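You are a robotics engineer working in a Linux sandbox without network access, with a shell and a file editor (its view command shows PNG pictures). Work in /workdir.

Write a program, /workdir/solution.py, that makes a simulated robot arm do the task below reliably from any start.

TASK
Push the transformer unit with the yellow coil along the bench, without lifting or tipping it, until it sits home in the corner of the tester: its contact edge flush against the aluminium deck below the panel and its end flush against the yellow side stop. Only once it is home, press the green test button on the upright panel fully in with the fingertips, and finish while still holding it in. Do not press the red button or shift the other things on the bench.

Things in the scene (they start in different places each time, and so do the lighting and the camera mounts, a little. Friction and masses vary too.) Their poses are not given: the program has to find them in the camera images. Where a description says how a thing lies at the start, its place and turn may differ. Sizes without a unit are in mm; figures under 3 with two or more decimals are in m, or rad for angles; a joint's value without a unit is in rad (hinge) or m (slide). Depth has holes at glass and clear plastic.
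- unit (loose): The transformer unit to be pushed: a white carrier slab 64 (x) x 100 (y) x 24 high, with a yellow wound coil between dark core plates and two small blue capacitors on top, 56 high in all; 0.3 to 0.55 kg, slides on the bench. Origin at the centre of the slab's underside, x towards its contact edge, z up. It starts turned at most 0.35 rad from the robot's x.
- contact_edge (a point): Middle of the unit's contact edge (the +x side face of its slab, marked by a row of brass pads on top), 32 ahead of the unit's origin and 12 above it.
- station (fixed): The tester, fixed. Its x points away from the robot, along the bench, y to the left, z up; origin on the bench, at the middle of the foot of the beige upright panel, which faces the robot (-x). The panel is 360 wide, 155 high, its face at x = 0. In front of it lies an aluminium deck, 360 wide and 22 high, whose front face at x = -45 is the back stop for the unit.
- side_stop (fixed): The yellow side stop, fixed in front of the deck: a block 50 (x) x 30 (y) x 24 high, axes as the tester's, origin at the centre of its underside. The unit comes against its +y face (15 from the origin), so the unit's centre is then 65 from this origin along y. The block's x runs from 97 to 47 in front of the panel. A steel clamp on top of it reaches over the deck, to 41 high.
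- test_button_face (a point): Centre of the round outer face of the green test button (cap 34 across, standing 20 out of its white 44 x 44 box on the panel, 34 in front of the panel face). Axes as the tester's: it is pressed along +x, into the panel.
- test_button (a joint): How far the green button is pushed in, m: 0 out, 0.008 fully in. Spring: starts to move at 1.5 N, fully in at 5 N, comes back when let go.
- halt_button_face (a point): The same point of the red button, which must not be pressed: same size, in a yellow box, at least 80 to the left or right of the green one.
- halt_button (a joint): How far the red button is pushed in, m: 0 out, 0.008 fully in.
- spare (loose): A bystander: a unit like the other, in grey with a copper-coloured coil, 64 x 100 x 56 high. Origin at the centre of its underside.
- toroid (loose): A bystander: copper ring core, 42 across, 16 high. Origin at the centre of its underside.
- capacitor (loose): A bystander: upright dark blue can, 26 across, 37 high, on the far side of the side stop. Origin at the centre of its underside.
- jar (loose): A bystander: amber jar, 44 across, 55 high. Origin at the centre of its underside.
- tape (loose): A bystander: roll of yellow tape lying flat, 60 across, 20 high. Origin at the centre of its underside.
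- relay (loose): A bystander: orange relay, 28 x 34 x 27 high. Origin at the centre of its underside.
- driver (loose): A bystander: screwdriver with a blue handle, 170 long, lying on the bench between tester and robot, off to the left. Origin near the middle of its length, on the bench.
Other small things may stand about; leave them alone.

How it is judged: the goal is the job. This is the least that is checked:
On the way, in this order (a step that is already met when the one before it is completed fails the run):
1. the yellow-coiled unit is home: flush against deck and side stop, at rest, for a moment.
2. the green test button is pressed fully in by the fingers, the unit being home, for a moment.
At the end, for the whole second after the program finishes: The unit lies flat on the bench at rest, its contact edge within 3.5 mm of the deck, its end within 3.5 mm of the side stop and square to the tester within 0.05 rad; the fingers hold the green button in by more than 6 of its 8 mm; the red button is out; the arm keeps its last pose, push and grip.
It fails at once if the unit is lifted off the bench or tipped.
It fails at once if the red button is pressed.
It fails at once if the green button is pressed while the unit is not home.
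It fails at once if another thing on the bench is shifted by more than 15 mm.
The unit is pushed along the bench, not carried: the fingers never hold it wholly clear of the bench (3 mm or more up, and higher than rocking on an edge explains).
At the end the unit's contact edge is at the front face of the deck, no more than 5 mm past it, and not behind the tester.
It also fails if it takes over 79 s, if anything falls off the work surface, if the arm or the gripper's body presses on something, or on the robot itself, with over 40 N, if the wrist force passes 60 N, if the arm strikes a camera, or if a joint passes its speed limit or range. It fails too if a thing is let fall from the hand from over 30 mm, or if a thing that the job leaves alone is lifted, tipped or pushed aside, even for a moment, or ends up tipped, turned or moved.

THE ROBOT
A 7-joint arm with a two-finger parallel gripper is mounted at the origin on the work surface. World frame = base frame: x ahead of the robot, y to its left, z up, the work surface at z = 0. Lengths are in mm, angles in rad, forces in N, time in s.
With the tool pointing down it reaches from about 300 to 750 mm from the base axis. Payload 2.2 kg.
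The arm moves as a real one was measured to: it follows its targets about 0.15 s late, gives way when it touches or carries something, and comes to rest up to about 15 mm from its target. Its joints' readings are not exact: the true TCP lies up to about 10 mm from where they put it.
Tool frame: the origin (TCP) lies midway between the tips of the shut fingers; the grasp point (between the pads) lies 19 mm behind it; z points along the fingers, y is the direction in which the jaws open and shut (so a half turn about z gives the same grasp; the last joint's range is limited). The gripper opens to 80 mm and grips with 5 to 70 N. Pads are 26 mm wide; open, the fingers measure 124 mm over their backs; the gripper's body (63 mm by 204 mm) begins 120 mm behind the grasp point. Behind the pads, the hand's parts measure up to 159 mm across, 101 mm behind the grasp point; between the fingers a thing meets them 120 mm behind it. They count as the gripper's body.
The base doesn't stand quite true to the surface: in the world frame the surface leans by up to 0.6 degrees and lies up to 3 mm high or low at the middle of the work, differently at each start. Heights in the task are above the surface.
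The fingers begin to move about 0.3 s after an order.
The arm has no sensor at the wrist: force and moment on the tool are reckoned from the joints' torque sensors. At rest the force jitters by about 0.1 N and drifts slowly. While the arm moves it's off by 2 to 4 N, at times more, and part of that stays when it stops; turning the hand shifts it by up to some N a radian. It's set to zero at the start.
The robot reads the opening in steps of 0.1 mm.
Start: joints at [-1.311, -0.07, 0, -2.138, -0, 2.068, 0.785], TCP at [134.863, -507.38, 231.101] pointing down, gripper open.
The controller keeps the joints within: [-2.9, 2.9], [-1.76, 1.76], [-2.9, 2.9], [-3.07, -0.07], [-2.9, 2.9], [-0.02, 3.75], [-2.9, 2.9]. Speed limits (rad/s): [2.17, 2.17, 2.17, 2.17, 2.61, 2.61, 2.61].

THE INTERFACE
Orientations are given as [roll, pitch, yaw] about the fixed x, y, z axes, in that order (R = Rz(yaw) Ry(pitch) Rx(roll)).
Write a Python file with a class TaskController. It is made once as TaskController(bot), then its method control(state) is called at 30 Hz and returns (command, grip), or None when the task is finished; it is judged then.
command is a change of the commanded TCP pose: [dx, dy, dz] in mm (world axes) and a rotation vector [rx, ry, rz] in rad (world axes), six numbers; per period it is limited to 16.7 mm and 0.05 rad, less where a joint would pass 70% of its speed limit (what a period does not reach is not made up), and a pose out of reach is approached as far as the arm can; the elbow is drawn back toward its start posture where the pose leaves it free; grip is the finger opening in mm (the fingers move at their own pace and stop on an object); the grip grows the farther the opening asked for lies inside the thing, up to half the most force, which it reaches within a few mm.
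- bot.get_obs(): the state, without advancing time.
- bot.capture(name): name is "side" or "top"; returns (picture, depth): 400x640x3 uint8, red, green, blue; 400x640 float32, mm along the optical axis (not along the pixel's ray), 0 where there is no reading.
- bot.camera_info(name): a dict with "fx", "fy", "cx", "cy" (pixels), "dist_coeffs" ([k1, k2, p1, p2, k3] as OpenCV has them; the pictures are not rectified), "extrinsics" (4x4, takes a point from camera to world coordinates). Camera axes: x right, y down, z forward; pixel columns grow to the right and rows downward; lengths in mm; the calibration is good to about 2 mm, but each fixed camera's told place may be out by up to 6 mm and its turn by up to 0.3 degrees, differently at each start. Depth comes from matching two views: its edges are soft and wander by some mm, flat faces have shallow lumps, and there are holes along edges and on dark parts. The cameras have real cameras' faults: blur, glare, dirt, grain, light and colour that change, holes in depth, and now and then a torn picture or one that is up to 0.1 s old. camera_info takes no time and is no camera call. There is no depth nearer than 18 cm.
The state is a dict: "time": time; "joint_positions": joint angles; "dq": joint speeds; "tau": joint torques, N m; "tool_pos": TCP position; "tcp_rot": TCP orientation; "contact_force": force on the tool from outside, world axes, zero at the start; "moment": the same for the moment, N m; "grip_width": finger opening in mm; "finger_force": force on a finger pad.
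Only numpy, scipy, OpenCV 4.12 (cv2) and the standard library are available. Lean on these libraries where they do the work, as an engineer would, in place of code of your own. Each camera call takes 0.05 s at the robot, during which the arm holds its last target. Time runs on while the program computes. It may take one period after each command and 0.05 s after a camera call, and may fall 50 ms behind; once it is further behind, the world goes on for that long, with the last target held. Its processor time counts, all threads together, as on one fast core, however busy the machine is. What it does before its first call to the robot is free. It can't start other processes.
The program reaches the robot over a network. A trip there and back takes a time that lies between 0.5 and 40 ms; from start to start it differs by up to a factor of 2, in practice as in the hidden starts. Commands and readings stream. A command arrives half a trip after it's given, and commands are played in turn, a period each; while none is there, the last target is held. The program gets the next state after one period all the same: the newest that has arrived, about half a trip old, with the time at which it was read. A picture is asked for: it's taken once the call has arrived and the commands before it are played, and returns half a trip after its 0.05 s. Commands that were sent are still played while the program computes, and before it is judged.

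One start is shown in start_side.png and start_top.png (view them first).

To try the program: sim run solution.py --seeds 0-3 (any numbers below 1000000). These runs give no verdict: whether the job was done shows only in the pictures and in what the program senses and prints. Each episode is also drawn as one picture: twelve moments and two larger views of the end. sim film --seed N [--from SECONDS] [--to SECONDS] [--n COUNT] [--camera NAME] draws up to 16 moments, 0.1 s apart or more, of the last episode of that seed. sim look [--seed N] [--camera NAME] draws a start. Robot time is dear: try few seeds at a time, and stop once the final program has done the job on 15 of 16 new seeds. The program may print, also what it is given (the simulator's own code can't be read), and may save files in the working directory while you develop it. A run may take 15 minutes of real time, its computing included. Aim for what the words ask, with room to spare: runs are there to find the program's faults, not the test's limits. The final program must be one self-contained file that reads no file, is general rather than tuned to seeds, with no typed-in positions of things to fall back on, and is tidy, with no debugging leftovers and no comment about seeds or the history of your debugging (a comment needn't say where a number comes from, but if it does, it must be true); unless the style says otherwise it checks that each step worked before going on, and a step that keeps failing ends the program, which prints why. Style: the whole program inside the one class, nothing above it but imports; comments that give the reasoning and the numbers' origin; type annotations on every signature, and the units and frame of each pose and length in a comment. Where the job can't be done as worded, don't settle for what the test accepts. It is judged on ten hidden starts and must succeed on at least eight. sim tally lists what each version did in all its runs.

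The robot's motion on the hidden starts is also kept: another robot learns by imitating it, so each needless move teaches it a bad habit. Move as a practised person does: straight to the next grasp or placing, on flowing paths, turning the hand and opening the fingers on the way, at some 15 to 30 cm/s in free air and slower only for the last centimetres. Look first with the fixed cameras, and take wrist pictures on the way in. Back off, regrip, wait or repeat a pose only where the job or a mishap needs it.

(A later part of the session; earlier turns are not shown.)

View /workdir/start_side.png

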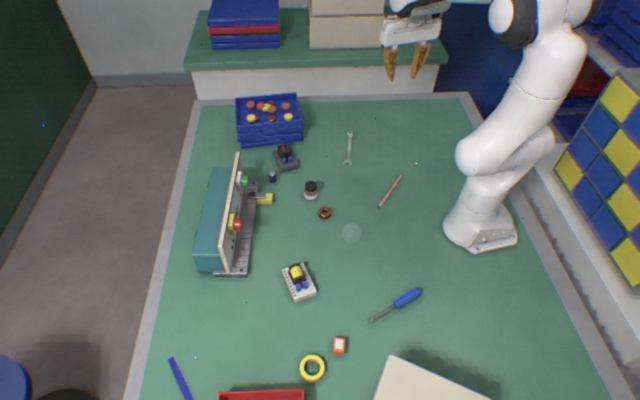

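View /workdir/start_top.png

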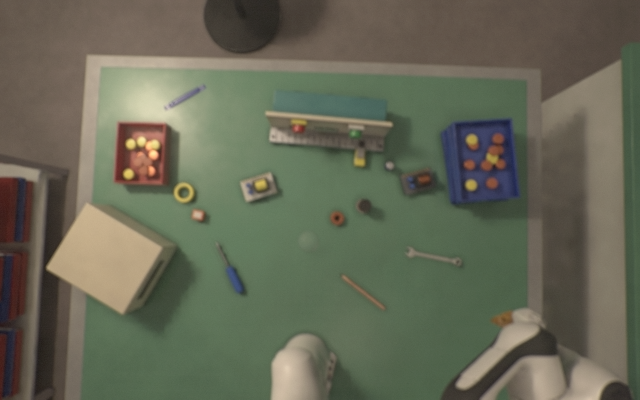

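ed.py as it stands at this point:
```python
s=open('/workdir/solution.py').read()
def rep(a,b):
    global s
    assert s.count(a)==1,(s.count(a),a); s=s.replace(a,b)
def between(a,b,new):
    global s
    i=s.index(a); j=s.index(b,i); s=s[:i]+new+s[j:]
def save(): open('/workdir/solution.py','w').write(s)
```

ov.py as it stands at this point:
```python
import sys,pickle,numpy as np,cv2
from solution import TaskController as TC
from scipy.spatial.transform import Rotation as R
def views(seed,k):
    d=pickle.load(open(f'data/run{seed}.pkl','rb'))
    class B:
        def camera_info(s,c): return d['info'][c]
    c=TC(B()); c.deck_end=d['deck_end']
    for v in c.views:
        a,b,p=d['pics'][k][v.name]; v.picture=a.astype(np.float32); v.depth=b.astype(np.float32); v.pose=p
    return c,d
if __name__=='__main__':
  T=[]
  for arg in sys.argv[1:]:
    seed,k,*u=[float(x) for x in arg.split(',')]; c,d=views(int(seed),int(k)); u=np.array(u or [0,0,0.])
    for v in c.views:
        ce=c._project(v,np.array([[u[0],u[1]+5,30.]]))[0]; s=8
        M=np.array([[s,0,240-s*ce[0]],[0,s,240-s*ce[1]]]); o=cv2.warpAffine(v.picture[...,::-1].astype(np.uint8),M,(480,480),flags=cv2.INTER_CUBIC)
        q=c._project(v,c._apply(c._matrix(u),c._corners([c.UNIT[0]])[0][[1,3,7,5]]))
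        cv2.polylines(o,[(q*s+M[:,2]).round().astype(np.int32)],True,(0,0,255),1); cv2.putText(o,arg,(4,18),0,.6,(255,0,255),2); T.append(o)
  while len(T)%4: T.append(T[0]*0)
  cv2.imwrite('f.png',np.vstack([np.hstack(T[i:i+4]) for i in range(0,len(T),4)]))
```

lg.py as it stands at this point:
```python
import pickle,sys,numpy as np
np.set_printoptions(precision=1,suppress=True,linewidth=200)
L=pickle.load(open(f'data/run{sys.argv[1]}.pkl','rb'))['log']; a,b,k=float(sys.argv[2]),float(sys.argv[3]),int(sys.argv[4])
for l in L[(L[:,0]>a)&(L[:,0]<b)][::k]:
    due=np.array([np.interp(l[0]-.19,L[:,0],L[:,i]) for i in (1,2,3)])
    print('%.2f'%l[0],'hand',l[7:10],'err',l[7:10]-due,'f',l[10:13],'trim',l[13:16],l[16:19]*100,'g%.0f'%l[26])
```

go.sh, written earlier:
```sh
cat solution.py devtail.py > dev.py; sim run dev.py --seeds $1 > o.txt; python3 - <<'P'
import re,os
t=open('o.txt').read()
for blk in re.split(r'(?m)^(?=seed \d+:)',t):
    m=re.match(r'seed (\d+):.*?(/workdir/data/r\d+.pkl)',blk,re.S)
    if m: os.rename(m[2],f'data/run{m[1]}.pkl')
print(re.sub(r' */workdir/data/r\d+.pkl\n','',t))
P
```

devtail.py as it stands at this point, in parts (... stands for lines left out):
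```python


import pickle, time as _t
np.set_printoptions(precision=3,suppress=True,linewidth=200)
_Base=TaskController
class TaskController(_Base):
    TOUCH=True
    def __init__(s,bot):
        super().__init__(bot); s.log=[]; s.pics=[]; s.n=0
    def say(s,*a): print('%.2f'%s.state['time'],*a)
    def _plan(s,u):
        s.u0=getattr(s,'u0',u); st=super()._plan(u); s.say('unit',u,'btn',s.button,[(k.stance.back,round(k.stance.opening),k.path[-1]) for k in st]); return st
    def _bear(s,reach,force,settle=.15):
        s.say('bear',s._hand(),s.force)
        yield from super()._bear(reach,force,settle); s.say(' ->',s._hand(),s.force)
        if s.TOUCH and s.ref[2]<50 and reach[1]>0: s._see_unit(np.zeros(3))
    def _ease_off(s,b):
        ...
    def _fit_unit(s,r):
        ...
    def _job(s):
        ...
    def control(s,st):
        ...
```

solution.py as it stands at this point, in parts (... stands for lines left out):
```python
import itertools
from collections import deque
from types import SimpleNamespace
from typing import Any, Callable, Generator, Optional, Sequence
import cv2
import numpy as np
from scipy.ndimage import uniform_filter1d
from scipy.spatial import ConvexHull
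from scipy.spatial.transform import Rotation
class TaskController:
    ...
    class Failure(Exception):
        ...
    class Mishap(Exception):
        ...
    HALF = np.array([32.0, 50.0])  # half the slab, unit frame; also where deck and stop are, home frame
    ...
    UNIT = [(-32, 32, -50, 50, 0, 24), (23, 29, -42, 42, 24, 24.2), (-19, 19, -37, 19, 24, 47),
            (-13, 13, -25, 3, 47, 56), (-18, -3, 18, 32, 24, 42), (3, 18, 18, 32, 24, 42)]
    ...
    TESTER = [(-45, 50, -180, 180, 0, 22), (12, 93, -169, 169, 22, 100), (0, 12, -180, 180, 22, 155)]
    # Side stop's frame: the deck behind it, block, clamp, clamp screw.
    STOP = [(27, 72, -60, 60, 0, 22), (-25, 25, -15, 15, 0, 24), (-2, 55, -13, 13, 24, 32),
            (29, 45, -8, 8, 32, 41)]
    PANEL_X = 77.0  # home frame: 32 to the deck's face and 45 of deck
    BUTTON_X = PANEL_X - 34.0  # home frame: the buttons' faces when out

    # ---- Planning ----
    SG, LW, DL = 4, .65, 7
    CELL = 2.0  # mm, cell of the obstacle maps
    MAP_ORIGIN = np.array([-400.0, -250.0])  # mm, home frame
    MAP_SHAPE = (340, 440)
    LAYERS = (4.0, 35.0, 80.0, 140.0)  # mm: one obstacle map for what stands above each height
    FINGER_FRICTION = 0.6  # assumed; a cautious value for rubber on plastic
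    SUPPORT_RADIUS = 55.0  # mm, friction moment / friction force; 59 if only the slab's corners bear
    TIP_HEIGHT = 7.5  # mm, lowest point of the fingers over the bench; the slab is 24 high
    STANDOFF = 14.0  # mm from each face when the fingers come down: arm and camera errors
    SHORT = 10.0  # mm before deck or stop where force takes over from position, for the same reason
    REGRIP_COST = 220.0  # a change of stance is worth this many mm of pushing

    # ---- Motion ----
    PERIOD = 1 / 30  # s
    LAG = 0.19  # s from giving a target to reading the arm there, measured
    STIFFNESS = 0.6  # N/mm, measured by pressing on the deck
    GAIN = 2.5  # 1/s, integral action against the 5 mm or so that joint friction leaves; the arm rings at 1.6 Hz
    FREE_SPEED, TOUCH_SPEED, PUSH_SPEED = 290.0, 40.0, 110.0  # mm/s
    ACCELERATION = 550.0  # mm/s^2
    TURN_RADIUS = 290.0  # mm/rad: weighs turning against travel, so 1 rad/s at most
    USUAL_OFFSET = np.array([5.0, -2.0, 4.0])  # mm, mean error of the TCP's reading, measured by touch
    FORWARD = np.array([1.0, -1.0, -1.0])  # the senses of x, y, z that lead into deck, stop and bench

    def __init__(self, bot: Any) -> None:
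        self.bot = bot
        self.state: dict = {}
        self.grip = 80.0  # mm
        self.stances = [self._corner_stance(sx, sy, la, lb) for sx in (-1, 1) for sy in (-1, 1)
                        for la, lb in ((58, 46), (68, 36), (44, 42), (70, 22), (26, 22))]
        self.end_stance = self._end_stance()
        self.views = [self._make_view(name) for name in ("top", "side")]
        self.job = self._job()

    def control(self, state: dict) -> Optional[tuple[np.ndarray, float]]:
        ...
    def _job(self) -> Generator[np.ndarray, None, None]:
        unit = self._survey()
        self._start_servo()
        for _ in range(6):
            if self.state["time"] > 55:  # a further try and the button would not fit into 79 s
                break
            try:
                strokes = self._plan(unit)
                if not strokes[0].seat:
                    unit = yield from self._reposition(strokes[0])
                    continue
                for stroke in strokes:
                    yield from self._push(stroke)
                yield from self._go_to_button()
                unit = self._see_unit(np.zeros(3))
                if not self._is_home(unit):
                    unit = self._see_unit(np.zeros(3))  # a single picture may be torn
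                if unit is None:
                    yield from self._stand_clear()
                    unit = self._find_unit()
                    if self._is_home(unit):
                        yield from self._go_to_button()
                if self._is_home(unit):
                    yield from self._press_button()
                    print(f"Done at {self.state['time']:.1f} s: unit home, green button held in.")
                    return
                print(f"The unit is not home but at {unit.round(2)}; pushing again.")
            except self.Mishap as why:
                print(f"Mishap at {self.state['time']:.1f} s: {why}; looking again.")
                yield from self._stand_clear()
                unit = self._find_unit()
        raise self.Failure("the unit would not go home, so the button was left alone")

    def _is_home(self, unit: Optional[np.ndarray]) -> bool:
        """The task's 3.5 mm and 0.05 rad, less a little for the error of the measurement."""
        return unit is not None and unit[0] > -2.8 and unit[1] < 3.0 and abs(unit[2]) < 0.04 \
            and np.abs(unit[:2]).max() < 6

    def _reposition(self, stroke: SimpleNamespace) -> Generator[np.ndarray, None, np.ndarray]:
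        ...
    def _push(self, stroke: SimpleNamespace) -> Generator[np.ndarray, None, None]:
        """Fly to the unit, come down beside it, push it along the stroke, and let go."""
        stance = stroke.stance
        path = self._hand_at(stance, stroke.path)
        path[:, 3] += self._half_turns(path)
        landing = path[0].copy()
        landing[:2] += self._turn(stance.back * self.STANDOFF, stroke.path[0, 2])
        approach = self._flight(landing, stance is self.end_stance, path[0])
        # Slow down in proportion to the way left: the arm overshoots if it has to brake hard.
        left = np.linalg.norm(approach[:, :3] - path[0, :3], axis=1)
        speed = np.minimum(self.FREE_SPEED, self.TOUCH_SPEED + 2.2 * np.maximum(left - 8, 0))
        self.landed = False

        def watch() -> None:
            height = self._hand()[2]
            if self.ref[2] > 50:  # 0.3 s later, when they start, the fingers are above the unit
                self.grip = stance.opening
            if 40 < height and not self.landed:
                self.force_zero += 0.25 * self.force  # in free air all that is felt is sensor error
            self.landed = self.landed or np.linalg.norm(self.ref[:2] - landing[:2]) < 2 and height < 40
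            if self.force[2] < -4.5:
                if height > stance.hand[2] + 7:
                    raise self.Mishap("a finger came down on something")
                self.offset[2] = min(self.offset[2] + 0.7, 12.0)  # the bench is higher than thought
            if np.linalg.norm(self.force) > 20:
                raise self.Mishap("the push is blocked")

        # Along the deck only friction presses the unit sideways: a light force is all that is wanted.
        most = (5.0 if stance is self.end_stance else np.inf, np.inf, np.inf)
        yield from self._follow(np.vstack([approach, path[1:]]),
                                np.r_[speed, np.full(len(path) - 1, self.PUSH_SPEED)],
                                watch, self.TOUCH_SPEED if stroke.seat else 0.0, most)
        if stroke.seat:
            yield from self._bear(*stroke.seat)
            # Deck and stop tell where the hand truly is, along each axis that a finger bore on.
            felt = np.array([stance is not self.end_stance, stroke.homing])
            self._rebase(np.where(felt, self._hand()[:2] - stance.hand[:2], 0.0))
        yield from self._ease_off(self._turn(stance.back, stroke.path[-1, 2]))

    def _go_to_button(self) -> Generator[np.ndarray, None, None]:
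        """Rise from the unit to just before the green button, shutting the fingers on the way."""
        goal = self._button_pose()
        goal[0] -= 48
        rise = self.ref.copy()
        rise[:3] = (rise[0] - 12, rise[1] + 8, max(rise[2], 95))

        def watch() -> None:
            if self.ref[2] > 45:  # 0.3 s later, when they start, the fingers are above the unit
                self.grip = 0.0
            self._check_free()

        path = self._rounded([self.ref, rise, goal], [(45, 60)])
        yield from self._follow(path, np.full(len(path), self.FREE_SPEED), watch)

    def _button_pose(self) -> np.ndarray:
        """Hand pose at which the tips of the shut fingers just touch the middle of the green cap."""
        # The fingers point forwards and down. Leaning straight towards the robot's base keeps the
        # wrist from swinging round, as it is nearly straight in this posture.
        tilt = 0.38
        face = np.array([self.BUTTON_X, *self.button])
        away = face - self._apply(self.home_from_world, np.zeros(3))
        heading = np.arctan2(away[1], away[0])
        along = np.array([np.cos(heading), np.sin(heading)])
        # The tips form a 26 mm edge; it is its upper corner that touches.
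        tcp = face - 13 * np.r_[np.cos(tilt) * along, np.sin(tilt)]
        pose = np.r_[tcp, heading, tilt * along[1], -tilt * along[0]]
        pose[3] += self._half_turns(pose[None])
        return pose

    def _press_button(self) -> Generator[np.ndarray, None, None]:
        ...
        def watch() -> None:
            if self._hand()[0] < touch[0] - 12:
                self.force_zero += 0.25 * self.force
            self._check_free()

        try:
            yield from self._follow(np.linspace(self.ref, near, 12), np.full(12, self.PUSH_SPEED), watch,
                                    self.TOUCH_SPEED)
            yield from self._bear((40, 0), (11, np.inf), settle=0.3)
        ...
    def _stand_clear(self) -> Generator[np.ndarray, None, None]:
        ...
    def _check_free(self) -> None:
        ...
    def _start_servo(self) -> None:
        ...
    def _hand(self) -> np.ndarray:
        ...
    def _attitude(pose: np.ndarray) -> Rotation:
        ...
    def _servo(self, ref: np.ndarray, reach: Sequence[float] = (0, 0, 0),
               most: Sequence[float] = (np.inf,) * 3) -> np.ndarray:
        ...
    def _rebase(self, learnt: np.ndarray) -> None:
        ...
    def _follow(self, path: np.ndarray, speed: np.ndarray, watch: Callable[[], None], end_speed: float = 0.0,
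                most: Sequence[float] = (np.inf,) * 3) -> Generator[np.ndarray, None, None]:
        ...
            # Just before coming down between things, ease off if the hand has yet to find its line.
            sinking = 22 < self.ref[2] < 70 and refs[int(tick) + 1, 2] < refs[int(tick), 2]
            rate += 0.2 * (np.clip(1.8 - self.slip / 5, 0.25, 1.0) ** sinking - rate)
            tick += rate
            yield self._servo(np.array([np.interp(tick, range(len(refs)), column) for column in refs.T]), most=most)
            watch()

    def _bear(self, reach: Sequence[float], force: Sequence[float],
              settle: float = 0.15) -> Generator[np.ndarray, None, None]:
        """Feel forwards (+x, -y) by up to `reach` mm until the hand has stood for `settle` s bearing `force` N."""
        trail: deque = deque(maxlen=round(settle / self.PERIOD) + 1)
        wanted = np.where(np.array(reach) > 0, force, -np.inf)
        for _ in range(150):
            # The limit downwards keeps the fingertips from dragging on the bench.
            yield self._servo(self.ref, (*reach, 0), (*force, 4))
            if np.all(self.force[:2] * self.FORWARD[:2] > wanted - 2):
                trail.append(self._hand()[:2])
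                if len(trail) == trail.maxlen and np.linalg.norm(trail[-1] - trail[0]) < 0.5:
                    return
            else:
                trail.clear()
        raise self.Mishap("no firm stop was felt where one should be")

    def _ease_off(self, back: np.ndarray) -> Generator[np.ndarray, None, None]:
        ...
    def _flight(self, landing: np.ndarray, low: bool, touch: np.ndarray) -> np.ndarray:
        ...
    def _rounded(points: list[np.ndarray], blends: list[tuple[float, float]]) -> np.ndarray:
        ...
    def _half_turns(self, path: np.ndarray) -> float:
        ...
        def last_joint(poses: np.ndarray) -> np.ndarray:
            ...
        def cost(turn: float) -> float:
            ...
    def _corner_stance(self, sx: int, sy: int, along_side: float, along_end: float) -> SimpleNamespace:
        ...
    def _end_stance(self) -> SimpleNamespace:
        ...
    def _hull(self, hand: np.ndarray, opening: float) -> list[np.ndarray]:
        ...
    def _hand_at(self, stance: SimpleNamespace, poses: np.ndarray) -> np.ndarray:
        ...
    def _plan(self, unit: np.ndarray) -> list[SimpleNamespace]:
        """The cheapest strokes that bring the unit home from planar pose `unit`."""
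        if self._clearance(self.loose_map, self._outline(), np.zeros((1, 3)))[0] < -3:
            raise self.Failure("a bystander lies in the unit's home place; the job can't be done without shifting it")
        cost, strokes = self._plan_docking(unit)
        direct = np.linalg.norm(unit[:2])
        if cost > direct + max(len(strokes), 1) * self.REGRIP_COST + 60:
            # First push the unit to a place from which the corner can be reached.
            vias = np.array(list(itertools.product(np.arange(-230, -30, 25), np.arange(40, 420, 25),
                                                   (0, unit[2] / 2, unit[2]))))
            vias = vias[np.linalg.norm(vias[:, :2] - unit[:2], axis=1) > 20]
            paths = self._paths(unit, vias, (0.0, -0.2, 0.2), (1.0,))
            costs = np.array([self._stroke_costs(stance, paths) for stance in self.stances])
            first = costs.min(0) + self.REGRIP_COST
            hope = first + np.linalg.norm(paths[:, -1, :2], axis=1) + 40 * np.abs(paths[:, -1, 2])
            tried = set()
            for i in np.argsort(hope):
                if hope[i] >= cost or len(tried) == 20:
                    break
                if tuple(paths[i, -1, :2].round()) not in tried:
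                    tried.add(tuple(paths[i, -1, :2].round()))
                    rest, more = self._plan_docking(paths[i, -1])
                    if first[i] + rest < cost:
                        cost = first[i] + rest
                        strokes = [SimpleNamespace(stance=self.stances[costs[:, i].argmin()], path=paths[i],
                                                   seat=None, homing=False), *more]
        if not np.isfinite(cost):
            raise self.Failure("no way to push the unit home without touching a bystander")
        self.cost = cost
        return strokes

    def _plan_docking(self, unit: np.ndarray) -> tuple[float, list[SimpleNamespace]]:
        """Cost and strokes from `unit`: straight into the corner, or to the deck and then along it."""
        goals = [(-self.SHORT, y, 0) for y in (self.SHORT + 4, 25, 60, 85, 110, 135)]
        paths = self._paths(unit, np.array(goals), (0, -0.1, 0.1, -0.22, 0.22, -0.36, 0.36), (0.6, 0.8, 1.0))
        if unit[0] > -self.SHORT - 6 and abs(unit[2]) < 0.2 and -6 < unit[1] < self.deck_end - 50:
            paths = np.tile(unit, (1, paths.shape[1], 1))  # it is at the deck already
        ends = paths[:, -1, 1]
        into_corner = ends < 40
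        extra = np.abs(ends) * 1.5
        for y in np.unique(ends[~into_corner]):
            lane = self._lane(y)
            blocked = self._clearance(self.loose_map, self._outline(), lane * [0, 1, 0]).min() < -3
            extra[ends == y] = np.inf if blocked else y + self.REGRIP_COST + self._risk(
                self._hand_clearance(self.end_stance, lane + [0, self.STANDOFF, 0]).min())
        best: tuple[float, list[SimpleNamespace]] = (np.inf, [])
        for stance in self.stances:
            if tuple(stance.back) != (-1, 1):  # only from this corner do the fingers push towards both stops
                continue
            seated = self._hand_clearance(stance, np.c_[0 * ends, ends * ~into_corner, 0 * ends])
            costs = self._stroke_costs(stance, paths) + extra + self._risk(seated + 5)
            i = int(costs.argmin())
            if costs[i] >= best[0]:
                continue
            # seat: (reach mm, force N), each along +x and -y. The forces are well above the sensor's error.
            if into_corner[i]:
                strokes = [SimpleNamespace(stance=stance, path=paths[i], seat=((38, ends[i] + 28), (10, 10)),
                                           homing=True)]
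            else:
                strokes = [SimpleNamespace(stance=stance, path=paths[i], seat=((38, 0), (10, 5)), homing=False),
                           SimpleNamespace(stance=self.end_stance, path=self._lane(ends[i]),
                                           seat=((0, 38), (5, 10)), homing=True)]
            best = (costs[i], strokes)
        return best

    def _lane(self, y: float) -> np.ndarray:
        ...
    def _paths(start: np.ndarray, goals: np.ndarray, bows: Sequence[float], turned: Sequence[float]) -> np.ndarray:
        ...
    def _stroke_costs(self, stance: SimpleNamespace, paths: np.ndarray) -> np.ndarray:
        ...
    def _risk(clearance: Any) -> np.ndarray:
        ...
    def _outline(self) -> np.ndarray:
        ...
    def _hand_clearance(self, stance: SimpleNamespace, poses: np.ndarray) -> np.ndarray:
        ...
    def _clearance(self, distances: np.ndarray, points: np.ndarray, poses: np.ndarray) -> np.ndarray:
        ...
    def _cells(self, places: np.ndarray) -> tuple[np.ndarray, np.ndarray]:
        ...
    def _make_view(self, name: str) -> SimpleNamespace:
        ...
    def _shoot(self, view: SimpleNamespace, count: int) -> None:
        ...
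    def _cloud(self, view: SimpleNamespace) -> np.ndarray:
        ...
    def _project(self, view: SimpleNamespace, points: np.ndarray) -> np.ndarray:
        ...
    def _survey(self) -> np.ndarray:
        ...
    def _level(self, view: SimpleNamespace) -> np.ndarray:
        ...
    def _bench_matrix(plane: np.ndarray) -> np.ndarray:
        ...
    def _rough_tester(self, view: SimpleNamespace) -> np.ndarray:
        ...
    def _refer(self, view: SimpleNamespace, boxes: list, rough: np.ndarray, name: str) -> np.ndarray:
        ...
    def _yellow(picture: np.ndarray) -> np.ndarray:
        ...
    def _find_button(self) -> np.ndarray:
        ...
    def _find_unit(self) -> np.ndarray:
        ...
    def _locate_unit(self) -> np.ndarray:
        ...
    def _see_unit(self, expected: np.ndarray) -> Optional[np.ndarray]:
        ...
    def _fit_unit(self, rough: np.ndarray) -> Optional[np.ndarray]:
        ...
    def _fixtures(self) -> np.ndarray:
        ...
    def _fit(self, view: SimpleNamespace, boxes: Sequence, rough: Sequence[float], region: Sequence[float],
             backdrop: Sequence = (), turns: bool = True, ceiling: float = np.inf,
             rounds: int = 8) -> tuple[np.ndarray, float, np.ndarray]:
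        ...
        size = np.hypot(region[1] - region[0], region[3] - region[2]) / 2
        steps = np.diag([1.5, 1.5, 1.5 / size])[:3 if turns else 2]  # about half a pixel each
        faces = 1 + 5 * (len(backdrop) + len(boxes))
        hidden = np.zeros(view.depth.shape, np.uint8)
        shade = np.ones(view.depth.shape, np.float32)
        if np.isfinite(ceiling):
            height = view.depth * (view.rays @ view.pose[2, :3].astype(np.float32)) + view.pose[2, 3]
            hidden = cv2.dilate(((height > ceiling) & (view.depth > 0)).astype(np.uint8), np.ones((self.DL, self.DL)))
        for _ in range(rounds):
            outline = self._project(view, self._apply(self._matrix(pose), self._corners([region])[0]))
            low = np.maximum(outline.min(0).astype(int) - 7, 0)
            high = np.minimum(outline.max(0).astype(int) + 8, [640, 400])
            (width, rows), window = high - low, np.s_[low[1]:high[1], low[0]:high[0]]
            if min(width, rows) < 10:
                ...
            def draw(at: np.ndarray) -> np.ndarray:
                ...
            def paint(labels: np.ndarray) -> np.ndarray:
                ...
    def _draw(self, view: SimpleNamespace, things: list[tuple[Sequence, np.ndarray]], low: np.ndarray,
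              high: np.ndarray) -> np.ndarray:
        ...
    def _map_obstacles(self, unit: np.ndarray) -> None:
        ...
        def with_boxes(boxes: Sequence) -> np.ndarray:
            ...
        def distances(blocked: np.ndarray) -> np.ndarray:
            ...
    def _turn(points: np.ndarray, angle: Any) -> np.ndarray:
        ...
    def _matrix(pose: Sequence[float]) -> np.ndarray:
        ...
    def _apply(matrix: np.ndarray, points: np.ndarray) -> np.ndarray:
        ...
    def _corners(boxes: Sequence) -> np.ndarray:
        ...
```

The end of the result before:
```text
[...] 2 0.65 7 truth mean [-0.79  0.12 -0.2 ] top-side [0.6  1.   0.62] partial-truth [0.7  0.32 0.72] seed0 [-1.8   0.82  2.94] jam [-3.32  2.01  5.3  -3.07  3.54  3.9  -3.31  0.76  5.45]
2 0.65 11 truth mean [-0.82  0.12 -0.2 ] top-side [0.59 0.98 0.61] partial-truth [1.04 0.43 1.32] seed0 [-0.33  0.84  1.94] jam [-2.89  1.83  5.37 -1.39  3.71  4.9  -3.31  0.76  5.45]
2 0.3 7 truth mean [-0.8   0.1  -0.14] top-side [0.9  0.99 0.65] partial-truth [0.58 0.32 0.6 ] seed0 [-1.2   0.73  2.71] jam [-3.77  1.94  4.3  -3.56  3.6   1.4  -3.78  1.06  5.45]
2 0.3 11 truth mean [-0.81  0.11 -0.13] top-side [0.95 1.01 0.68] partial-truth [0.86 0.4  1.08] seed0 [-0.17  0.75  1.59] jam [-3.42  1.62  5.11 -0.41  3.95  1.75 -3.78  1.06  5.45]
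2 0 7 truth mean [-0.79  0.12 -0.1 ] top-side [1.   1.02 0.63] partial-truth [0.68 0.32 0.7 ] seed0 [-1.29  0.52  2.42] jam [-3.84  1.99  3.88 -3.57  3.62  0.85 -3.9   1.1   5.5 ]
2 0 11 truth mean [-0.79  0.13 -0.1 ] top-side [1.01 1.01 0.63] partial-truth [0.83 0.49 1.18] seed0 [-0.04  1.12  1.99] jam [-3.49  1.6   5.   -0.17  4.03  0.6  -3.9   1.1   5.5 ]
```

```bash
cd /workdir; python3 - <<'E'
from ed import *
rep("    SG, LW, DL = 4, .65, 7\n","")
rep("self.SG","2.5"); rep("self.LW","0.65"); rep("(self.DL, self.DL)","(7, 7)")
rep("[5.0, -2.0, 4.0]","[8.0, -3.0, 3.0]")
rep("unit[1] < 3.0 and abs(unit[2]) < 0.04","unit[1] < 2.8 and abs(unit[2]) < 0.045")
rep("if not strokes[0].seat:","if not strokes[-1].to_stop or not (strokes[0].to_deck or strokes[0].to_stop):")
rep("if not strokes[-1].to_stop or not (strokes[0].to_deck or strokes[0].to_stop):","if not (strokes[0].to_deck or strokes[0].to_stop):")
between("        yield from self._follow(np.vstack([approach","    def _go_to_button","""        seats = stroke.to_deck or stroke.to_stop
        yield from self._follow(np.vstack([approach, path[1:]]),
                                np.r_[speed, np.full(len(path) - 1, self.PUSH_SPEED)],
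                                watch, self.TOUCH_SPEED if seats else 0.0, most)
        if seats:
            yield from self._seat(stroke)
        yield from self._ease_off(self._turn(stance.back, stroke.path[-1, 2]))

    def _seat(self, stroke: SimpleNamespace) -> Generator[np.ndarray, None, None]:
        \"\"\"By force: press the unit flat on the deck, slide it to the side stop, or both in turn.\"\"\"
        stance, end = stroke.stance, stroke.path[-1]
        seated = stance.hand[:2].copy()  # mm, where the TCP belongs when the unit is home
        if stroke.to_deck:
            # Held between two loaded fingers the unit would jam askew. So the hand swings about the
            # finger on the long side, which frees the other, and gives way along the deck.
            pivot, other = stance.contacts
            swung = np.r_[end[:2] + self._turn(pivot, end[2]) - self._turn(pivot, self.SWING), self.SWING]
            before, after = self._hand_at(stance, np.array([end, swung]))
            yield from self._bear((36, 0), (9, 2), after - before, settle=0.1)
            seated = np.array([pivot[0] + self._turn(seated - pivot, self.SWING)[0],
                               other[1] + self._turn(seated - other, self.SWING)[1]])
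        if stroke.to_stop:
            yield from self._bear((36 * stroke.to_deck, end[1] + 34), (5, 11))
        # Deck and stop tell where the hand truly is.
        learnt = np.where([stroke.to_deck, stroke.to_stop], self._hand()[:2] - seated, 0.0)
        if np.abs(learnt).max() > 16:  # more than the arm and the cameras can err
            raise self.Mishap("the hand did not stop where the tester should stop it")
        self._rebase(learnt)

""")
rep("""    def _bear(self, reach: Sequence[float], force: Sequence[float],
              settle""","""    def _bear(self, reach: Sequence[float], force: Sequence[float], swing: Any = 0.0,
              settle""")
rep('''for `settle` s bearing `force` N."""''','''for `settle` s bearing `force` N.

        `swing` is a change of the hand pose to be made over the first 0.4 s.
        """''')
rep("        for _ in range(150):","        for tick in range(150):")
rep("self._servo(self.ref, (*reach, 0), (*force, 4))\n            if np.all","self._servo(self.ref + swing / 12 * (tick < 12), (*reach, 0), (*force, 3.5))\n            if tick > 16 and np.all")
rep("    REGRIP_COST =","    SWING = 0.15  # rad, more than the unit turns askew between the fingers\n    REGRIP_COST =")
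rep("seat=None, homing=False","to_deck=False, to_stop=False")
between("            # seat: (reach mm","            best = (costs[i]","""            strokes = [SimpleNamespace(stance=stance, path=paths[i], to_deck=True, to_stop=bool(into_corner[i]))]
            if not into_corner[i]:
                strokes.append(SimpleNamespace(stance=self.end_stance, path=self._lane(ends[i]),
                                               to_deck=False, to_stop=True))
""")
rep("+ extra + self._risk(seated + 5)","+ extra + self._risk(seated + 5)\n            costs += 2 * abs(stance.contacts[0, 1])  # a finger in the middle of the side squares the unit best")
rep("((58, 46), (68, 36), (44, 42), (70, 22), (26, 22))","((58, 46), (68, 36), (54, 30), (44, 38), (70, 22), (26, 22))")
rep("(self.SHORT + 4, 25, 60,","(20, 28, 60,")
between("        # The fingers point forwards","        along = np","""        # The fingers point down and forwards; more tilt would straighten the wrist into a singularity.
        # The hand stays turned as it was for pushing, which leaves the unit in the cameras' sight.
        tilt = 0.37
        face = np.array([self.BUTTON_X, *self.button])
        heading = -0.4
""")
rep("goal[0] -= 48","goal[0] -= 42")
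rep("self._bear((40, 0), (11, np.inf)","self._bear((42, 0), (12, np.inf)")
save()
s=open('/workdir/devtail.py').read()
s=s.replace("force,settle=.15","force,swing=0.,settle=.15").replace("reach,force,settle)","reach,force,swing,settle)").replace("TOUCH=True","TOUCH=False").replace("s.say('bear',s._hand(),s.force)\n","\n")
open('/workdir/devtail.py','w').write(s)
E
bash go.sh 0,23,5,12,25,9
```

```text
seed 0: ran (18.32 s, 0.57 s of it while the program computed)
  peaks (forces smoothed over 0.04 s; joint_speed as a share of its limit): {'wrist_N': 15.1, 'joint_speed': 0.36}
  printed:
    0.08 fit [-117.264   85.173    0.535] [('top', array([-116.189,   85.39 ,    0.525]), 0.97, 1.0), ('side', array([-117.876,   85.118,    0.536]), 0.95, 1.0)]
    0.08 unit [-117.264   85.173    0.535] btn [ 86.002 130.021] [(array([-1.,  1.]), 62, array([-10.,  28.,   0.]))]
    8.40  -> [-36.235  58.237   7.525] [ 9.438 -1.519 -6.439]
    10.30  -> [-37.051  25.109  10.015] [  5.276 -10.171   1.509]
    10.57 eased [-34.483  26.863  10.457] [ 1.405 -3.777  1.847] offset [ 4.136 -3.424  3.   ]
    12.03 fit [-2.488  1.26  -0.009] [('top', array([-2.381,  1.347, -0.016]), 0.96, 1.0), ('side', array([-2.532, -0.047,  0.004]), 0.91, 0.39)]
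    13.84  -> [ 38.202  88.9   125.454] [11.317  1.393 -4.739]
    Done at 13.8 s: unit home, green button held in.
    14.11 eased [ 36.389  88.947 123.942] [ 6.986  1.185 -3.676] offset [ 4.136 -3.424  3.   ]
    16.57 TRUTH
    16.57 fit [-5.206  0.668 -0.007] [('top', array([-2.906,  1.165, -0.02 ]), 0.96, 1.0), ('side', array([-6.15 ,  0.352, -0.007]), 0.95, 1.0)]
    q min [-1.311 -0.613 -0.424 -2.851 -0.525  2.062  0.755] max [ 0.388  0.307  0.772 -2.138  0.358  2.917  2.054]
seed 23: ran (17.47 s, 0.47 s of it while the program computed)
  peaks (forces smoothed over 0.04 s; joint_speed as a share of its limit): {'wrist_N': 13.9, 'joint_speed': 0.39}
  printed:
    0.09 fit [-153.241  -20.475    0.072] [('top', array([-154.109,  -20.414,    0.075]), 0.97, 1.0), ('side', array([-152.281,  -20.614,    0.077]), 0.94, 1.0)]
    0.09 unit [-153.241  -20.475    0.072] btn [-64.933 126.338] [(array([-1.,  1.]), 77, array([-10.,  28.,   0.]))]
    8.01  -> [-29.375  51.132   6.343] [ 8.468 -1.762 -0.604]
    9.74  -> [-29.938  21.492  12.068] [ 5.99  -9.464 -1.382]
    10.01 eased [-33.305  19.379  11.616] [ 1.275 -3.195 -0.784] offset [9.416 0.572 3.   ]
    11.57 fit [-0.344  0.095  0.001] [('top', array([0., 0., 0.]), 0.0, 0.19), ('side', array([-0.344,  0.095,  0.001]), 0.94, 1.0)]
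    13.40  -> [ 38.687 -60.014 121.571] [11.927 -1.923 -5.144]
    Done at 13.4 s: unit home, green button held in.
    13.67 eased [ 36.724 -59.838 119.791] [ 6.097 -0.506 -3.238] offset [9.416 0.572 3.   ]
    15.73 TRUTH
    15.73 fit [-0.118  0.342  0.006] [('top', array([-0.039,  0.583,  0.001]), 0.96, 0.99), ('side', array([-0.187,  0.033,  0.009]), 0.94, 1.0)]
    q min [-1.311 -0.529 -0.308 -2.856 -0.616  2.068  0.785] max [ 0.26   0.411  0.893 -2.138  0.297  2.853  2.105]
seed 5: ran (19.42 s, 0.47 s of it while the program computed)
  peaks (forces smoothed over 0.04 s; joint_speed as a share of its limit): {'wrist_N': 12.73, 'joint_speed': 0.46}
  printed:
    0.09 fit [-165.178  188.798   -0.05 ] [('top', array([-165.989,  189.156,   -0.046]), 0.97, 1.0), ('side', array([-164.153,  188.164,   -0.047]), 0.9, 1.0)]
    0.09 unit [-165.178  188.798   -0.05 ] btn [ 92.772 126.182] [(array([-1.,  1.]), 73, array([-10.,  28.,   0.]))]
    9.30  -> [-38.401  49.622   8.435] [ 7.574 -1.135 -1.392]
    11.20  -> [-38.721  13.448   9.484] [  5.127 -10.177   4.725]
    11.47 eased [-40.362  16.79   10.284] [ 1.879 -4.35   4.416] offset [ 8.271 -5.269  3.   ]
    13.07 fit [-1.707  0.013  0.001] [('top', array([-2.1  ,  0.076,  0.006]), 0.97, 0.99), ('side', array([ 0.571, -1.238, -0.023]), 0.94, 0.33)]
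    14.97  -> [ 38.959  95.392 121.754] [11.227  0.313 -5.357]
    Done at 15.0 s: unit home, green button held in.
    15.23 eased [ 37.703  96.153 120.345] [ 7.271  0.556 -4.161] offset [ 8.271 -5.269  3.   ]
    17.73 TRUTH
    17.73 fit [-2.965 -0.188 -0.004] [('top', array([-3.249, -0.084,  0.007]), 0.97, 1.0), ('side', array([-2.718, -0.529, -0.011]), 0.95, 1.0)]
    q min [-1.311 -0.524 -0.419 -2.785 -0.624  2.068  0.785] max [ 0.405  0.345  0.907 -2.041  0.296  2.83   2.363]
seed 12: ran (19.74 s, 0.45 s of it while the program computed)
  peaks (forces smoothed over 0.04 s; joint_speed as a share of its limit): {'wrist_N': 13.64, 'joint_speed': 0.34}
  printed:
    0.10 fit [-80.627 257.357   0.687] [('top', array([-82.129, 255.861,   0.69 ]), 0.96, 1.0), ('side', array([-79.127, 258.778,   0.686]), 0.93, 1.0)]
    0.10 unit [-80.627 257.357   0.687] btn [-10.227 125.651] [(array([-1.,  1.]), 74, array([-10.,  28.,   0.]))]
    9.93  -> [-24.696  59.515   9.166] [ 7.632  3.847 -3.626]
    11.99  -> [-25.259  16.589  10.033] [ 5.069 -9.719  0.183]
    12.26 eased [-25.211  25.511   9.995] [ 4.401 -3.559 -0.253] offset [  7.429 -10.661   3.   ]
    13.72 fit [-0.901  0.03  -0.017] [('top', array([0., 0., 0.]), 0.0, 0.17), ('side', array([-0.901,  0.03 , -0.017]), 0.92, 0.98)]
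    15.55  -> [ 38.081  -7.437 121.344] [11.433  1.549 -5.135]
    Done at 15.6 s: unit home, green button held in.
    15.82 eased [ 36.934  -7.586 119.31 ] [ 5.917  0.976 -2.969] offset [  7.429 -10.661   3.   ]
    18.02 TRUTH
    18.02 fit [-1.33  -0.304 -0.007] [('top', array([-1.599, -0.374,  0.001]), 0.97, 1.0), ('side', array([-0.747, -0.071, -0.019]), 0.91, 1.0)]
    q min [-1.311 -0.439 -0.261 -2.743 -0.455  2.068  0.494] max [ 0.083  0.395  0.592 -2.094  0.243  2.852  1.707]
seed 25: ran (20.92 s, 0.44 s of it while the program computed)
  peaks (forces smoothed over 0.04 s; joint_speed as a share of its limit): {'wrist_N': 13.04, 'joint_speed': 0.41}
  printed:
    0.08 fit [-49.493 158.031  -0.275] [('top', array([-48.575, 156.885,  -0.275]), 0.97, 1.0), ('side', array([-50.295, 159.575,  -0.278]), 0.93, 1.0)]
    0.08 unit [-49.493 158.031  -0.275] btn [108.547 119.04 ] [(array([-1.,  1.]), 62, array([-10., 110.,   0.])), (array([0., 1.]), 0, array([12., 10.,  0.]))]
    7.20  -> [-27.786 139.382   9.379] [ 8.664 -0.159 -4.98 ]
    7.47 eased [-34.689 141.85    7.949] [ 4.543  0.925 -2.329] offset [13.401 -3.     3.   ]
    12.40  -> [ 1.821 53.557  8.47 ] [-1.209 -9.675  0.478]
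    12.67 eased [ 2.019 56.928  8.611] [-1.211 -3.37   0.696] offset [13.401 -4.943  3.   ]
    14.40 fit [-0.067 -0.017  0.016] [('top', array([ 0.229, -0.903,  0.005]), 0.95, 0.95), ('side', array([-0.956, 11.051,  0.028]), 0.94, 0.45)]
    16.33  -> [ 38.03  112.808 115.708] [10.63  -0.766 -5.05 ]
    Done at 16.3 s: unit home, green button held in.
    16.60 eased [ 37.13  113.117 114.399] [ 6.49  -0.045 -3.898] offset [13.401 -4.943  3.   ]
    19.17 TRUTH
    19.17 fit [-0.089 -0.716  0.013] [('top', array([ 0.129, -1.286,  0.009]), 0.96, 0.99), ('side', array([-0.257,  0.203,  0.017]), 0.94, 0.99)]
    q min [-1.311 -0.411 -0.441 -2.696 -0.58   2.068  0.476] max [ 0.123  0.48   0.707 -1.998  0.134  2.806  2.271]
seed 9: ran (17.11 s, 0.51 s of it while the program computed)
  peaks (forces smoothed over 0.04 s; joint_speed as a share of its limit): {'wrist_N': 12.93, 'joint_speed': 0.34}
  printed:
    0.09 fit [-51.531  98.224  -0.283] [('top', array([-50.933,  98.783,  -0.278]), 0.95, 1.0), ('side', array([-51.763,  97.891,  -0.286]), 0.95, 1.0)]
    0.09 unit [-51.531  98.224  -0.283] btn [-84.414 125.401] [(array([-1.,  1.]), 62, array([-10.,  28.,   0.]))]
    7.43  -> [-37.86   59.928   9.992] [ 8.094 -0.962 -2.883]
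    9.47  -> [-38.109  21.122   7.56 ] [ 4.792 -9.739  4.747]
    9.73 eased [-33.917  26.805   8.801] [ 3.259 -3.187  4.25 ] offset [ 3.077 -7.411  3.   ]
    11.37 fit [-1.433 -0.102 -0.023] [('top', array([0., 0., 0.]), 0.0, 0.13), ('side', array([-1.433, -0.102, -0.023]), 0.96, 1.0)]
    13.18  -> [ 37.731 -83.    121.12 ] [11.045  3.378 -5.862]
    Done at 13.2 s: unit home, green button held in.
    13.45 eased [ 36.842 -82.808 119.785] [ 6.898  2.144 -4.281] offset [ 3.077 -7.411  3.   ]
    15.45 TRUTH
    15.45 fit [-2.158  0.128 -0.024] [('top', array([-3.092,  0.488, -0.013]), 0.95, 1.0), ('side', array([-1.697, -0.279, -0.024]), 0.96, 1.0)]
    q min [-1.311 -0.419 -0.194 -2.68  -0.564  2.068  0.644] max [ 0.055  0.431  0.684 -2.051  0.144  2.798  2.277]
seed 0 drawn, picture: /workdir/pics/film_53_0.png
seed 5 drawn, picture: /workdir/pics/film_53_5.png
seed 9 drawn, picture: /workdir/pics/film_53_9.png
seed 12 drawn, picture: /workdir/pics/film_53_12.png
seed 23 drawn, picture: /workdir/pics/film_53_23.png
seed 25 drawn, picture: /workdir/pics/film_53_25.png
6 run
```

```bash
cd /workdir; python3 ov.py 0,1 0,2 5,2 9,2; python3 lg.py 0 10.1 11 1; OMP_NUM_THREADS=1 python3 off.py | cut -c1-125
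```

View /workdir/f.png

```text
10.13 hand [-37.   25.2  10. ] err [  7.5 -33.    0.2] f [ 5.3 -9.2  1.4] trim [ 18.6 -45.4   9.9] [ 1.4 -3.4  1.6] g62
10.17 hand [-37.   25.1  10. ] err [  7.5 -33.    0.2] f [ 5.3 -9.6  1.4] trim [ 18.5 -45.6   9.9] [ 1.3 -3.4  1.5] g62
10.20 hand [-37.   25.2  10. ] err [  7.5 -33.    0.2] f [ 5.3 -9.8  1.5] trim [ 18.5 -45.8   9.9] [ 1.2 -3.4  1.5] g62
10.23 hand [-37.   25.1  10. ] err [  7.5 -33.1   0.2] f [  5.3 -10.    1.5] trim [ 18.5 -45.9   9.9] [ 1.1 -3.3  1.4] g62
10.27 hand [-37.   25.1  10. ] err [  7.5 -33.1   0.2] f [  5.3 -10.2   1.5] trim [ 18.4 -46.    9.9] [ 1.1 -3.3  1.4] g62
10.30 hand [-33.2  25.5  10. ] err [ 11.4 -32.6   0.2] f [  5.2 -10.2   1.5] trim [  9.2 -10.2   9.8] [ 1.  -3.3  1.3] g62
10.33 hand [-33.2  25.6  10. ] err [ 11.4 -32.6   0.2] f [  5.2 -10.3   1.5] trim [ 7.5 -7.5  9.8] [ 0.9 -3.3  1.3] g62
10.37 hand [-33.2  25.5  10. ] err [ 11.4 -32.7   0.2] f [  5.3 -10.4   1.4] trim [ 5.7 -4.7  9.8] [ 0.8 -3.3  1.2] g62
10.40 hand [-33.2  25.5  10. ] err [ 11.4 -32.6   0.2] f [  5.2 -10.3   1.4] trim [ 4.  -2.   9.8] [ 0.8 -3.2  1.2] g62
10.43 hand [-33.3  25.7  10. ] err [ 11.2 -32.5   0.2] f [ 4.6 -9.2  1.5] trim [2.3 0.7 9.8] [ 0.7 -3.2  1.1] g62
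10.47 hand [-33.5  25.9  10. ] err [  7.8 -22.6   0.2] f [ 3.5 -7.6  1.5] trim [0.6 3.5 9.8] [ 0.7 -3.2  1. ] g62
10.50 hand [-33.8  26.1  10.1] err [ 0.1 -0.   0.2] f [ 2.4 -5.9  1.6] trim [-1.1  6.2  9.7] [ 0.6 -3.1  1. ] g62
10.53 hand [-34.1  26.4  10.2] err [ 0.2 -0.3  0.4] f [ 1.4 -3.8  1.8] trim [-2.9  9.   9.7] [ 0.6 -3.1  0.9] g62
10.57 hand [-34.5  26.9  10.5] err [ 0.4 -0.3  0.6] f [ 0.4 -2.   1.5] trim [-2.9  9.   9.7] [ 0.5 -3.1  0.8] g62
10.60 hand [-34.9  27.7  10.9] err [0.4 0.1 1.1] f [-0.5 -0.7  0.9] trim [-2.9  9.   9.6] [ 0.5 -3.   0.7] g62
10.63 hand [-35.4  29.3  11.5] err [0.4 1.1 1.7] f [-1.4  0.1  0.6] trim [-3.   8.9  9.4] [ 0.5 -3.   0.5] g62
10.67 hand [-36.1  31.7  12.3] err [0.2 3.  2.5] f [-2.1  0.3  0.2] trim [-3.   8.7  9.2] [ 0.5 -2.9  0.4] g62
10.70 hand [-37.   34.6  13.1] err [-0.2  5.4  3.3] f [-2.1 -0.4 -0. ] trim [-3.   8.2  9. ] [ 0.5 -2.9  0.2] g62
10.73 hand [-38.1  37.6  13.8] err [-0.9  8.1  3.9] f [-1.6 -0.9 -0.1] trim [-2.9  7.5  8.6] [ 0.5 -2.8 -0. ] g62
10.77 hand [-39.   40.2  14.5] err [-1.8 10.7  4.4] f [-1.1 -1.5 -0.1] trim [-2.7  6.6  8.3] [ 0.4 -2.7 -0.2] g62
10.80 hand [-39.7  42.1  15.2] err [-2.4 12.5  4.6] f [-0.9 -1.9 -0.1] trim [-2.5  5.6  8. ] [ 0.4 -2.5 -0.4] g62
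10.83 hand [-40.   43.   15.8] err [-2.7 13.4  4.6] f [-0.8 -2.  -0.2] trim [-2.3  4.5  7.8] [ 0.4 -2.4 -0.6] g62
10.87 hand [-40.   43.2  16.5] err [-2.5 13.4  4.4] f [-0.6 -2.2 -0.3] trim [-2.1  3.4  7.7] [ 0.3 -2.3 -0.7] g62
10.90 hand [-39.6  42.7  17.4] err [-1.9 12.8  3.9] f [-0.7 -2.3  0.1] trim [-2.   2.5  7.7] [ 0.3 -2.2 -0.9] g62
10.93 hand [-38.8  41.7  18.5] err [-0.9 11.6  3.3] f [-0.6 -2.2  0.9] trim [-1.9  1.6  7.7] [ 0.3 -2.  -1. ] g62
10.97 hand [-37.7  40.5  20. ] err [ 0.6 10.3  2.4] f [-1.  -2.1  1.4] trim [-2.   1.   7.6] [ 0.2 -1.9 -1.1] g62
0 0.08 0.34 0.02 [-117.09   85.1     0.54] btn [ 75.49 130.39] d [-1.92 -0.19  0.01] [0.97, 0.94] cost 55 [((-1, 1), 62, arra
1 0.08 0.33 0.01 [-73.73 337.14   0.19] btn [-69.61 122.17] d [1.33 1.64 0.02] [0.97, 0.95] cost 139 [((-1, 1), 74, array([-1
2 0.08 0.25 0.70 [-178.8   280.03    0.32] btn [-92.2  127.62] d [2.1  2.14 0.01] [0.96, 0.95] cost 306 [((-1, 1), 58, array(
3 0.08 0.29 0.03 [-109.88  301.79   -0.19] btn [ 82.46 123.08] d [-0.7   0.94  0.  ] [0.97, 0.94] cost 44 [((-1, 1), 62, arra
4 0.08 0.25 0.01 [-43.48 350.64   0.1 ] btn [ 92.25 126.07] d [ 0.31  0.89 -0.01] [0.98, 0.93] cost 125 [((-1, 1), 74, array(
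5 0.08 0.28 0.03 [-165.19  188.79   -0.05] btn [ 45.32 124.03] d [ 1.86 -0.52  0.  ] [0.97, 0.9] cost 79 [((-1, 1), 62, array
6 0.08 0.30 0.02 [-17.88 277.51  -0.64] btn [-50.4  125.33] d [ 0.01 -1.67  0.01] [0.97, 0.92] cost 58 [((-1, 1), 62, array([
7 0.08 0.26 0.01 [-46.51 295.81   0.28] btn [-84.47 123.17] d [ 2.2  -2.6   0.01] [0.97, 0.93] cost 192 [((-1, 1), 74, array(
8 0.08 0.34 0.02 [-75.33  81.95  -0.13] btn [ 47.16 125.7 ] d [ 0.2   0.06 -0.01] [0.97, 0.95] cost 42 [((-1, 1), 62, array([
9 0.08 0.34 0.02 [-51.6   98.15  -0.29] btn [-96.43 123.15] d [-0.65 -0.74 -0.  ] [0.95, 0.95] cost 39 [((-1, 1), 62, array([
10 0.08 0.30 0.03 [-64.06 223.29  -0.16] btn [ 68.29 127.02] d [-0.57  0.62  0.  ] [0.97, 0.95] cost 52 [((-1, 1), 62, array(
11 0.07 0.34 0.02 [-147.78  369.06    0.31] btn [ 97.09 125.05] d [0.14 2.48 0.01] [0.97, 0.94] cost 340 [((-1, 1), 58, array
12 0.07 0.27 0.01 [-80.51 257.34   0.69] btn [-69.79 122.28] d [ 3.14  2.92 -0.  ] [0.96, 0.93] cost 214 [((-1, 1), 74, array
13 0.07 0.39 0.82 [ 65.21 311.26  -0.23] btn [ 92.97 123.88] d [-4.78 -0.92  0.02] [0.96, 0.94] cost 635 [((1, 1), 74, array(
14 0.08 0.32 0.75 [156.11 310.54   0.07] btn [-98.85 125.32] d [-0.69 -0.02  0.01] [0.96, 0.88] cost 576 [((1, 1), 74, array(
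15 0.07 0.28 0.01 [-65.54 380.47   0.3 ] btn [ 70.41 124.72] d [ 2.66 -0.81  0.01] [0.97, 0.95] cost 488 [((-1, 1), 74, array
16 0.07 0.28 0.48 [-175.76  302.51    0.24] btn [-59.68 129.33] d [2.16 0.33 0.01] [0.96, 0.93] cost 315 [((1, 1), 77, array(
17 0.07 0.24 0.02 [-56.57 144.29   0.27] btn [-63.03 128.07] d [ 3.32 -0.29  0.01] [0.97, 0.96] cost 111 [((-1, 1), 74, array
18 0.07 0.24 0.01 [-130.1    33.53   -0.34] btn [-60.86 118.77] d [-2.01  1.84 -0.  ] [0.96, 0.87] cost 131 [((-1, 1), 73, ar
19 0.07 0.42 0.01 [-54.29  49.99  -0.3 ] btn [-74.4  132.31] d [0.3  0.48 0.01] [0.97, 0.93] cost 75 [((-1, 1), 73, array([-1
a bystander lies in the unit's home place; the job can't be done without shifting it
20 0.09 0.34 0.00 [-106.53  330.37    0.14] btn [-85.45 124.4 ] d [ 2.15 -0.34  0.  ] [0.98, 0.94] cost -347 []
21 0.09 0.37 0.01 [-64.6   66.79  -0.25] btn [ 96.09 124.36] d [-0.59  0.4   0.01] [0.96, 0.94] cost 72 [((-1, 1), 73, array(
22 0.08 0.28 0.04 [-170.82  204.24   -0.02] btn [-99.56 121.52] d [ 1.41 -1.6   0.01] [0.97, 0.95] cost 121 [((-1, 1), 73, ar
23 0.09 0.35 0.01 [-153.21  -20.46    0.07] btn [-78.51 125.87] d [ 1.74 -0.3   0.  ] [0.97, 0.94] cost 238 [((-1, 1), 77, ar
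24 0.08 0.31 0.02 [-114.38  191.29   -0.61] btn [ 84.94 123.36] d [-1.5   2.28  0.01] [0.97, 0.95] cost 45 [((-1, 1), 62, arr
25 0.07 0.25 0.03 [-49.39 157.97  -0.27] btn [ 47.21 121.58] d [-1.89  2.52 -0.  ] [0.97, 0.93] cost 314 [((-1, 1), 62, array
26 0.08 0.41 0.03 [-140.73  195.71    0.48] btn [-81.25 122.22] d [ 3.87  2.05 -0.01] [0.97, 0.85] cost 72 [((-1, 1), 62, arr
27 0.08 0.44 0.43 [-149.63  -54.09   -0.64] btn [-89.76 127.87] d [-1.73 -1.06  0.  ] [0.97, 0.94] cost 358 [((-1, -1), 74, a
28 0.08 0.31 0.02 [-162.29  217.1     0.59] btn [ 73.39 128.86] d [1.08 1.8  0.  ] [0.97, 0.94] cost 90 [((-1, 1), 62, array(
29 0.08 0.29 0.01 [-140.94   88.37   -0.52] btn [ 41.66 125.54] d [-0.81  0.58  0.01] [0.97, 0.95] cost 83 [((-1, 1), 73, arr
30 0.08 0.38 0.52 [ 24.55 282.88   0.53] btn [ 62.93 123.18] d [ 2.63  5.17 -0.  ] [0.97, 0.93] cost 413 [((1, 1), 77, array(
31 0.08 0.43 0.02 [-137.84  105.69   -0.38] btn [-44.01 124.25] d [-4.33  0.19  0.  ] [0.97, 0.88] cost 68 [((-1, 1), 62, arr
```

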